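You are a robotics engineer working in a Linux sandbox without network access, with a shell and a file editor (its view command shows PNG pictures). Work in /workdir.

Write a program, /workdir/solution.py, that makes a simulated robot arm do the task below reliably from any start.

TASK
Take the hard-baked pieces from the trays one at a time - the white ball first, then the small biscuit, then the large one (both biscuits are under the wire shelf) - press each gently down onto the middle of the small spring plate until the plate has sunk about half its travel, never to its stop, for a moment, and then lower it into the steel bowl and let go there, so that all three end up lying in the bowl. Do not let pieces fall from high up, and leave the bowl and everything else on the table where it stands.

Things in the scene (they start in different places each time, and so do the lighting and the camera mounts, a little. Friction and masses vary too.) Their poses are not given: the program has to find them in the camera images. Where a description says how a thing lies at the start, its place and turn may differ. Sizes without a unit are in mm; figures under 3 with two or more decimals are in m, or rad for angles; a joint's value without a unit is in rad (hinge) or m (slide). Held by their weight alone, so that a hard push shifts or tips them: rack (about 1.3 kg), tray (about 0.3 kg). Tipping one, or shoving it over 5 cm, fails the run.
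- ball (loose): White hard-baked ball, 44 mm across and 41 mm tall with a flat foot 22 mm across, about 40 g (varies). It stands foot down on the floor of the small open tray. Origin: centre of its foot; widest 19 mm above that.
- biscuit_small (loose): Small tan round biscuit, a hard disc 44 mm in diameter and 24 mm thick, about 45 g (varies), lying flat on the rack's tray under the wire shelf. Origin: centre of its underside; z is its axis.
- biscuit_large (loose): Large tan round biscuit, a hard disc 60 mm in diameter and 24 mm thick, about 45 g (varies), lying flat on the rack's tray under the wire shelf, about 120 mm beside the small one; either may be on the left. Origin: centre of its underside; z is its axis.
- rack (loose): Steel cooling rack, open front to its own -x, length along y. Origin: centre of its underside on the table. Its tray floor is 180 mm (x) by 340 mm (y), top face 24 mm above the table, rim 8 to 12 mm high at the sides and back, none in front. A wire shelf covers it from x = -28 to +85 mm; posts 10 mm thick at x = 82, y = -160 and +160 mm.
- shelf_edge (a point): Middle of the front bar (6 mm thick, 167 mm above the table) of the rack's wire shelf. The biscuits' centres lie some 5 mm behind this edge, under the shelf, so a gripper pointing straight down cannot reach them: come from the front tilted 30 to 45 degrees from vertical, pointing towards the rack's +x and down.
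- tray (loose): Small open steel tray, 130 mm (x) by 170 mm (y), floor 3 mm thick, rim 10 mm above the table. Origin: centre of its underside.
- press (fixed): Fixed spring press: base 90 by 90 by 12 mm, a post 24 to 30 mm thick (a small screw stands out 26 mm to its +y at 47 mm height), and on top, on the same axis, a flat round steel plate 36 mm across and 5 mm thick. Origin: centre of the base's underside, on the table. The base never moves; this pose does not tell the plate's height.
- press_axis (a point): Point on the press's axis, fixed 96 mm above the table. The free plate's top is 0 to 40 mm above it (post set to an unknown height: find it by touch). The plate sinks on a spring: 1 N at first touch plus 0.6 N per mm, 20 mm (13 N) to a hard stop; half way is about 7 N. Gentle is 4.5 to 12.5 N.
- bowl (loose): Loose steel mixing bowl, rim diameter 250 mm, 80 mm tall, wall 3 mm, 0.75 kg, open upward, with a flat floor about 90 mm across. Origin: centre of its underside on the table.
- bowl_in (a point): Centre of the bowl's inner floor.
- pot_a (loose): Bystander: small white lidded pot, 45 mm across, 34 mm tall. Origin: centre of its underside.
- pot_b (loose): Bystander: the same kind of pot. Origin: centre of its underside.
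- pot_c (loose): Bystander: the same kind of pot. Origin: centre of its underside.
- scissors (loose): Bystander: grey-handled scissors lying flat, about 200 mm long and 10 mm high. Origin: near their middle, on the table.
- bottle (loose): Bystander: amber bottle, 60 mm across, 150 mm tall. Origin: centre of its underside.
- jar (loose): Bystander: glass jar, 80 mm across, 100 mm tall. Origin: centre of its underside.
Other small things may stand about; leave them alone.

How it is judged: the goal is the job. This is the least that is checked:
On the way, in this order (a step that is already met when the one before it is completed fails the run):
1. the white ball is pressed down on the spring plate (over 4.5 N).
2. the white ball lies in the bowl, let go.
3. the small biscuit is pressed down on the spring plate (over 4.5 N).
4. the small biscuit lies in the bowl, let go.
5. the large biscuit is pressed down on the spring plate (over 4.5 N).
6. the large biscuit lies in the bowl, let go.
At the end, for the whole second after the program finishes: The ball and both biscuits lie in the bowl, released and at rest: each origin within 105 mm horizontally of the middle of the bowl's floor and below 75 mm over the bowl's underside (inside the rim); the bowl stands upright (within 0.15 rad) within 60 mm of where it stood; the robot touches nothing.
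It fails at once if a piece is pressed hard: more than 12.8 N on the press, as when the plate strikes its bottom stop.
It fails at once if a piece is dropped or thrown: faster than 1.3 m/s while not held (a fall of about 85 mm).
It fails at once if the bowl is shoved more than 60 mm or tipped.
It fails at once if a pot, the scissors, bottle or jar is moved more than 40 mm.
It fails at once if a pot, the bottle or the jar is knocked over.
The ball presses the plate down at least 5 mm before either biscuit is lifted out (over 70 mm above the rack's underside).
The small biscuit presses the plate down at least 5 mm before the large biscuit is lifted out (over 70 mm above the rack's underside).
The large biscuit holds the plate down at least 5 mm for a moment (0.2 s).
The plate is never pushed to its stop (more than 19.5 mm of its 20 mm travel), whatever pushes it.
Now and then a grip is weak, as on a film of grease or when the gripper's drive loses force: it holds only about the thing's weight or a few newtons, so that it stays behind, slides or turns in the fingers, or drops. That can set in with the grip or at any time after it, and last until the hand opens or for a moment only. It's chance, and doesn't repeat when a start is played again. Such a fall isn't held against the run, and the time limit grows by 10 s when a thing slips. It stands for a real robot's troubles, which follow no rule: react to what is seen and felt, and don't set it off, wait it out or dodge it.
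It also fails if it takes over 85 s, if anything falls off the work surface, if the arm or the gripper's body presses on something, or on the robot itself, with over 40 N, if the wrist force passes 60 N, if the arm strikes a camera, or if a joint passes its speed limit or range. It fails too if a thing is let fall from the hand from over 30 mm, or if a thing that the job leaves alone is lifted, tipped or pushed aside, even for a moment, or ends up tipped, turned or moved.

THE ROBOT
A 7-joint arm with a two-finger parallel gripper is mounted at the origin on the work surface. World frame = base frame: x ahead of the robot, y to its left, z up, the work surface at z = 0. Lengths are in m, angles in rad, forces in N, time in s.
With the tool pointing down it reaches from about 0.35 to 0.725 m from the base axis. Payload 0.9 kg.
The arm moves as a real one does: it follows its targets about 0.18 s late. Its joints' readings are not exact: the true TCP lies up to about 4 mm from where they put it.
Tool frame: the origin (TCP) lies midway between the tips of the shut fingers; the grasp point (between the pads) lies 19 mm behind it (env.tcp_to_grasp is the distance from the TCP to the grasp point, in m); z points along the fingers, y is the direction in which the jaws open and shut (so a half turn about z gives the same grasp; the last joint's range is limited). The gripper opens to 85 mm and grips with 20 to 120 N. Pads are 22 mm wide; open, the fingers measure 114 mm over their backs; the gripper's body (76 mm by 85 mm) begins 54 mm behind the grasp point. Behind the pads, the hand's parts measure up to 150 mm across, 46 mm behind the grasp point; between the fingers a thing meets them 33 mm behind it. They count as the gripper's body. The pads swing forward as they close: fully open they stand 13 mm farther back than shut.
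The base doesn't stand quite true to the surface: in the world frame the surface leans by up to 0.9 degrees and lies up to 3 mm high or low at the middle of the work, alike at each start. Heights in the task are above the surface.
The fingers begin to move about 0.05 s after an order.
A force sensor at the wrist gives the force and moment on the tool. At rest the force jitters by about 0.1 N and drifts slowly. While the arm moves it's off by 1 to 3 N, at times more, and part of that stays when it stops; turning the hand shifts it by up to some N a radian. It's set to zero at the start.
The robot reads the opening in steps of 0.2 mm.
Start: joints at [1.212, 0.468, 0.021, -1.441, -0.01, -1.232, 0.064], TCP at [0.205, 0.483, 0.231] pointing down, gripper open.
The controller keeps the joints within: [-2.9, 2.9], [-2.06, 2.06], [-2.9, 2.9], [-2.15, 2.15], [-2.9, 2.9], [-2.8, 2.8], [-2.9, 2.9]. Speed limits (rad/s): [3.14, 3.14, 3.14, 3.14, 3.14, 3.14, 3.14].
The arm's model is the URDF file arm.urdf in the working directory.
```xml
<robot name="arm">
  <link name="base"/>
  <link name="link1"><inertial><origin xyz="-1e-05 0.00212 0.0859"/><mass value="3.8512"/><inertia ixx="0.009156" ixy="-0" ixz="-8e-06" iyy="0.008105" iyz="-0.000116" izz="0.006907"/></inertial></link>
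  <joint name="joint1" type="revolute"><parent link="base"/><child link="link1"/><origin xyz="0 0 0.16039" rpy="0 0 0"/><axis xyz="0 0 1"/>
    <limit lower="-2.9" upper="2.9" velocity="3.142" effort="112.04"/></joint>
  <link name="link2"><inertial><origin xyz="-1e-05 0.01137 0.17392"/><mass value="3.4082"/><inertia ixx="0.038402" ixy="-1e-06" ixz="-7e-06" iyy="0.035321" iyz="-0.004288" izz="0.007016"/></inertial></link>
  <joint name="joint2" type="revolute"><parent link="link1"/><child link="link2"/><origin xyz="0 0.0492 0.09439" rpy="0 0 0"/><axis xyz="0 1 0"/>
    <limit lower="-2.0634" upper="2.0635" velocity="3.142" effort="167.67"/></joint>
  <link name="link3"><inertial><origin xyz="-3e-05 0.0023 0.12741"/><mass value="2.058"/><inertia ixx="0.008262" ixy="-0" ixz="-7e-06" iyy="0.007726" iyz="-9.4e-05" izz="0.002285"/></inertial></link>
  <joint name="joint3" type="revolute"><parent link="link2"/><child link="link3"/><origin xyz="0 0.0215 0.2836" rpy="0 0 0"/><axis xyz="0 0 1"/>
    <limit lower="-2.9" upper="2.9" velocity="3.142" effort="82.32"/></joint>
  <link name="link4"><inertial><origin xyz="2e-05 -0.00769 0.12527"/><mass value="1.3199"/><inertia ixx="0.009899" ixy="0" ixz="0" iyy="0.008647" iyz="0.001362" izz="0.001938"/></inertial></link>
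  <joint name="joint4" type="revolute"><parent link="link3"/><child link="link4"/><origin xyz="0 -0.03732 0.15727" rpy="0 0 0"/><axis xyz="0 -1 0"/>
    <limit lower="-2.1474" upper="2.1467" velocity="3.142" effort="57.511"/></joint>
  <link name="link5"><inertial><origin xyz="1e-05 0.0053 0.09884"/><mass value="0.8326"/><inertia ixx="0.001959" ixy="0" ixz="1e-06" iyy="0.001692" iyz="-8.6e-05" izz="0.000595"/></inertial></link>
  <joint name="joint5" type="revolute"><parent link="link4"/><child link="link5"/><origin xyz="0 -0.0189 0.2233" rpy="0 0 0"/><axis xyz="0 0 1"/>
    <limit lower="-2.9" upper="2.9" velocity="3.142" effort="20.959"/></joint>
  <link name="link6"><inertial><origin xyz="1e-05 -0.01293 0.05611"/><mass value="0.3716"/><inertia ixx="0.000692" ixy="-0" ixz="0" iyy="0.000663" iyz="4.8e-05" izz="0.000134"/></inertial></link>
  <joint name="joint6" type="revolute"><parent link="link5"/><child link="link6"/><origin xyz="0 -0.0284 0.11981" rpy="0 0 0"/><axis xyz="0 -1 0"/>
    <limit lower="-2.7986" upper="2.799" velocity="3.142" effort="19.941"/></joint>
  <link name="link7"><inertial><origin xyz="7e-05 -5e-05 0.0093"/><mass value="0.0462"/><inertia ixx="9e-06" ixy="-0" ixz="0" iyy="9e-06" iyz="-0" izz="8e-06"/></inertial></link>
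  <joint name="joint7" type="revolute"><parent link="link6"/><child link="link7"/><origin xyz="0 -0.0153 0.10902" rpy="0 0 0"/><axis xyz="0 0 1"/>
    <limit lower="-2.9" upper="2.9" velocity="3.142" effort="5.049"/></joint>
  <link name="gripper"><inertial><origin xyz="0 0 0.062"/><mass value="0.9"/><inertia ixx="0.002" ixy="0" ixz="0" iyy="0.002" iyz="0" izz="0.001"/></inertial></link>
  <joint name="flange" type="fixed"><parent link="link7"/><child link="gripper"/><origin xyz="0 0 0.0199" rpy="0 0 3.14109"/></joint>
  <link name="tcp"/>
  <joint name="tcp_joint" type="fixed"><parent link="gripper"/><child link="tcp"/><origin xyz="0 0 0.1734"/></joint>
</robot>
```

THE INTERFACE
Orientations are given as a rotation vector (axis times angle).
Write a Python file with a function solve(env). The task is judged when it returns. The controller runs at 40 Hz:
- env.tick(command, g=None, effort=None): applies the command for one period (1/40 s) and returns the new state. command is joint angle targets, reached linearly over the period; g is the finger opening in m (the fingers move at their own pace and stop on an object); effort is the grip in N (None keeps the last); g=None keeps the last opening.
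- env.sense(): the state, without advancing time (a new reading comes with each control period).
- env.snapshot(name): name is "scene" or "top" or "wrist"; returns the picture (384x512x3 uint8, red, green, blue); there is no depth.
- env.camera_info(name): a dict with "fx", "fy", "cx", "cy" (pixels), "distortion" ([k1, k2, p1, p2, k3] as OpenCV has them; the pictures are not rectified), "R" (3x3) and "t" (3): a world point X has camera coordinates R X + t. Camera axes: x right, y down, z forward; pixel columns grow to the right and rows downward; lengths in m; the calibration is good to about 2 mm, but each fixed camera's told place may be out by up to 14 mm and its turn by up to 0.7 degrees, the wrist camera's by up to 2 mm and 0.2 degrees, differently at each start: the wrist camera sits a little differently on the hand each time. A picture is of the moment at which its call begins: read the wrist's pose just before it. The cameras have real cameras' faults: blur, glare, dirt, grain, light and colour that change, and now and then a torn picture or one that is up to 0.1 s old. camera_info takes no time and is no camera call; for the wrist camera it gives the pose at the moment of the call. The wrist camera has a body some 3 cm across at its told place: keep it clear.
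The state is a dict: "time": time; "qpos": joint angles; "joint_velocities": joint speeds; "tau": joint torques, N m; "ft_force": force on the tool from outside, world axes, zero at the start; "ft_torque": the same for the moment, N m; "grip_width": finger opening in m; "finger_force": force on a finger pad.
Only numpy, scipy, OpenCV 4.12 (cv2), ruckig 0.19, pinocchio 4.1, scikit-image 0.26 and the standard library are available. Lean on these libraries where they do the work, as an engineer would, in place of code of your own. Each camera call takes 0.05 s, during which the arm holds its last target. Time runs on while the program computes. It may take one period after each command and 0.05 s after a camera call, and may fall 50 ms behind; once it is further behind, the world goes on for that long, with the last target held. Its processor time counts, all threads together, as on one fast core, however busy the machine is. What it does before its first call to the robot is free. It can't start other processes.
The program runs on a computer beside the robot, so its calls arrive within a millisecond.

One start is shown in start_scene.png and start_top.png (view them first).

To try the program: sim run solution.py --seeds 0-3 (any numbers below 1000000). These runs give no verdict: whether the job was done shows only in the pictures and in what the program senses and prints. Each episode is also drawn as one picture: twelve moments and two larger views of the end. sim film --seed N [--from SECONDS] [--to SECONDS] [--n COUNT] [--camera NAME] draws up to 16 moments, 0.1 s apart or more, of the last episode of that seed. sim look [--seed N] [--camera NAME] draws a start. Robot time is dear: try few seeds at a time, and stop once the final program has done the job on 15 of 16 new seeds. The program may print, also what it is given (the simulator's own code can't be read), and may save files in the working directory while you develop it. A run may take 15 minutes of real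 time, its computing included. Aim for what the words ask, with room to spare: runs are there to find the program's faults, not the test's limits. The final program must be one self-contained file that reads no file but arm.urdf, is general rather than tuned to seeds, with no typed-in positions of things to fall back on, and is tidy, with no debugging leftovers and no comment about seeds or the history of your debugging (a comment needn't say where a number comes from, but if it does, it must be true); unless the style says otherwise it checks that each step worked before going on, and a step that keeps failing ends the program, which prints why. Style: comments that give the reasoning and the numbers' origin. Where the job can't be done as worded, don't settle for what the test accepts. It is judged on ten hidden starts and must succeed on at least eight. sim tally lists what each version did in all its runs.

View /workdir/start_scene.png

View /workdir/start_top.png

```bash
cd /workdir; ls -la; sim --help; cat arm.urdf | head -50; nproc; which python python3
```

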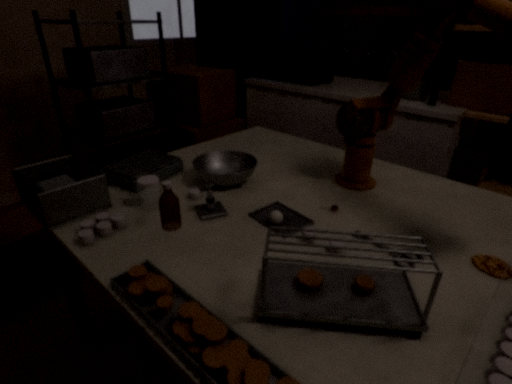

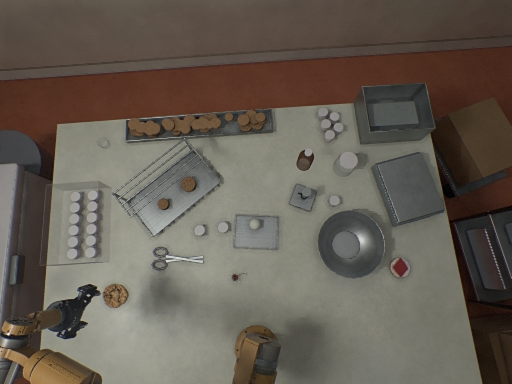

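```text
total 484
drwxr-xr-x  3 agent agent   4096 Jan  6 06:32 .
drwxr-xr-x 23 root  root    4096 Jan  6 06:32 ..
-rw-r--r--  1 agent agent   3454 Jan  1  1970 arm.urdf
drwxr-xr-x  2 agent agent   4096 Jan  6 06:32 pics
-rw-r--r--  1 agent agent 226240 Jan  1  1970 start_scene.png
-rw-r--r--  1 agent agent 246094 Jan  1  1970 start_top.png
usage: sim [-h] {run,look,film,tally} ...

positional arguments:
  {run,look,film,tally}

options:
  -h, --help            show this help message and exit
<robot name="arm">
  <link name="base"/>
  <link name="link1"><inertial><origin xyz="-1e-05 0.00212 0.0859"/><mass value="3.8512"/><inertia ixx="0.009156" ixy="-0" ixz="-8e-06" iyy="0.008105" iyz="-0.000116" izz="0.006907"/></inertial></link>
  <joint name="joint1" type="revolute"><parent link="base"/><child link="link1"/><origin xyz="0 0 0.16039" rpy="0 0 0"/><axis xyz="0 0 1"/>
    <limit lower="-2.9" upper="2.9" velocity="3.142" effort="112.04"/></joint>
  <link name="link2"><inertial><origin xyz="-1e-05 0.01137 0.17392"/><mass value="3.4082"/><inertia ixx="0.038402" ixy="-1e-06" ixz="-7e-06" iyy="0.035321" iyz="-0.004288" izz="0.007016"/></inertial></link>
  <joint name="joint2" type="revolute"><parent link="link1"/><child link="link2"/><origin xyz="0 0.0492 0.09439" rpy="0 0 0"/><axis xyz="0 1 0"/>
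    <limit lower="-2.0634" upper="2.0635" velocity="3.142" effort="167.67"/></joint>
  <link name="link3"><inertial><origin xyz="-3e-05 0.0023 0.12741"/><mass value="2.058"/><inertia ixx="0.008262" ixy="-0" ixz="-7e-06" iyy="0.007726" iyz="-9.4e-05" izz="0.002285"/></inertial></link>
  <joint name="joint3" type="revolute"><parent link="link2"/><child link="link3"/><origin xyz="0 0.0215 0.2836" rpy="0 0 0"/><axis xyz="0 0 1"/>
    <limit lower="-2.9" upper="2.9" velocity="3.142" effort="82.32"/></joint>
  <link name="link4"><inertial><origin xyz="2e-05 -0.00769 0.12527"/><mass value="1.3199"/><inertia ixx="0.009899" ixy="0" ixz="0" iyy="0.008647" iyz="0.001362" izz="0.001938"/></inertial></link>
  <joint name="joint4" type="revolute"><parent link="link3"/><child link="link4"/><origin xyz="0 -0.03732 0.15727" rpy="0 0 0"/><axis xyz="0 -1 0"/>
    <limit lower="-2.1474" upper="2.1467" velocity="3.142" effort="57.511"/></joint>
  <link name="link5"><inertial><origin xyz="1e-05 0.0053 0.09884"/><mass value="0.8326"/><inertia ixx="0.001959" ixy="0" ixz="1e-06" iyy="0.001692" iyz="-8.6e-05" izz="0.000595"/></inertial></link>
  <joint name="joint5" type="revolute"><parent link="link4"/><child link="link5"/><origin xyz="0 -0.0189 0.2233" rpy="0 0 0"/><axis xyz="0 0 1"/>
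    <limit lower="-2.9" upper="2.9" velocity="3.142" effort="20.959"/></joint>
  <link name="link6"><inertial><origin xyz="1e-05 -0.01293 0.05611"/><mass value="0.3716"/><inertia ixx="0.000692" ixy="-0" ixz="0" iyy="0.000663" iyz="4.8e-05" izz="0.000134"/></inertial></link>
  <joint name="joint6" type="revolute"><parent link="link5"/><child link="link6"/><origin xyz="0 -0.0284 0.11981" rpy="0 0 0"/><axis xyz="0 -1 0"/>
    <limit lower="-2.7986" upper="2.799" velocity="3.142" effort="19.941"/></joint>
  <link name="link7"><inertial><origin xyz="7e-05 -5e-05 0.0093"/><mass value="0.0462"/><inertia ixx="9e-06" ixy="-0" ixz="0" iyy="9e-06" iyz="-0" izz="8e-06"/></inertial></link>
  <joint name="joint7" type="revolute"><parent link="link6"/><child link="link7"/><origin xyz="0 -0.0153 0.10902" rpy="0 0 0"/><axis xyz="0 0 1"/>
    <limit lower="-2.9" upper="2.9" velocity="3.142" effort="5.049"/></joint>
  <link name="gripper"><inertial><origin xyz="0 0 0.062"/><mass value="0.9"/><inertia ixx="0.002" ixy="0" ixz="0" iyy="0.002" iyz="0" izz="0.001"/></inertial></link>
  <joint name="flange" type="fixed"><parent link="link7"/><child link="gripper"/><origin xyz="0 0 0.0199" rpy="0 0 3.14109"/></joint>
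  <link name="tcp"/>
  <joint name="tcp_joint" type="fixed"><parent link="gripper"/><child link="tcp"/><origin xyz="0 0 0.1734"/></joint>
</robot>4
/bin/python
/bin/python3
```

```bash
cd /workdir; for c in run look film tally; do sim $c --help; done; ls pics; sim tally; python -c "import matplotlib; print('mpl')"; pip list 2>/dev/null
```

```bash
cd /workdir; for s in 1 2 3; do sim look --seed $s --camera top; done; sim look --seed 1 --camera wrist; sim look --seed 1; ls pics
```

```text
usage: sim run [-h] [--seeds SEEDS] [--film] program

positional arguments:
  program

options:
  -h, --help     show this help message and exit
  --seeds SEEDS
  --film
usage: sim look [-h] [--seed SEED] [--camera CAMERA]

options:
  -h, --help       show this help message and exit
  --seed SEED
  --camera CAMERA
usage: sim film [-h] [--seed SEED] [--from START] [--to STOP] [--n N]
                [--camera CAMERA]

options:
  -h, --help       show this help message and exit
  --seed SEED
  --from START
  --to STOP
  --n N
  --camera CAMERA
usage: sim tally [-h] [program]

positional arguments:
  program

options:
  -h, --help  show this help message and exit
no runs yet
Traceback (most recent call last):
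  File "<string>", line 1, in <module>
    import matplotlib; print('mpl')
    ^^^^^^^^^^^^^^^^^
ModuleNotFoundError: No module named 'matplotlib'
```

```text
picture: /workdir/pics/look_1.png
picture: /workdir/pics/look_2.png
picture: /workdir/pics/look_3.png
picture: /workdir/pics/look_4.png
picture: /workdir/pics/look_5.png
look_1.png
look_2.png
look_3.png
look_4.png
look_5.png
```

View /workdir/pics/look_1.png

View /workdir/pics/look_2.png

View /workdir/pics/look_3.png

View /workdir/pics/look_4.png

View /workdir/pics/look_5.png

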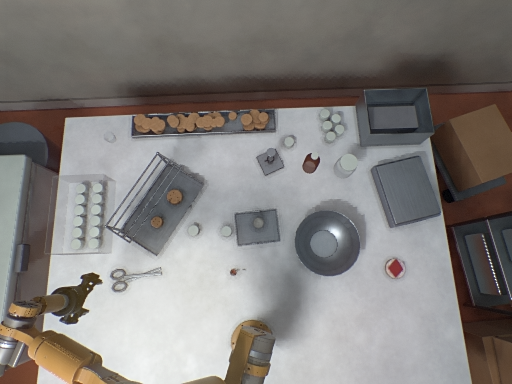

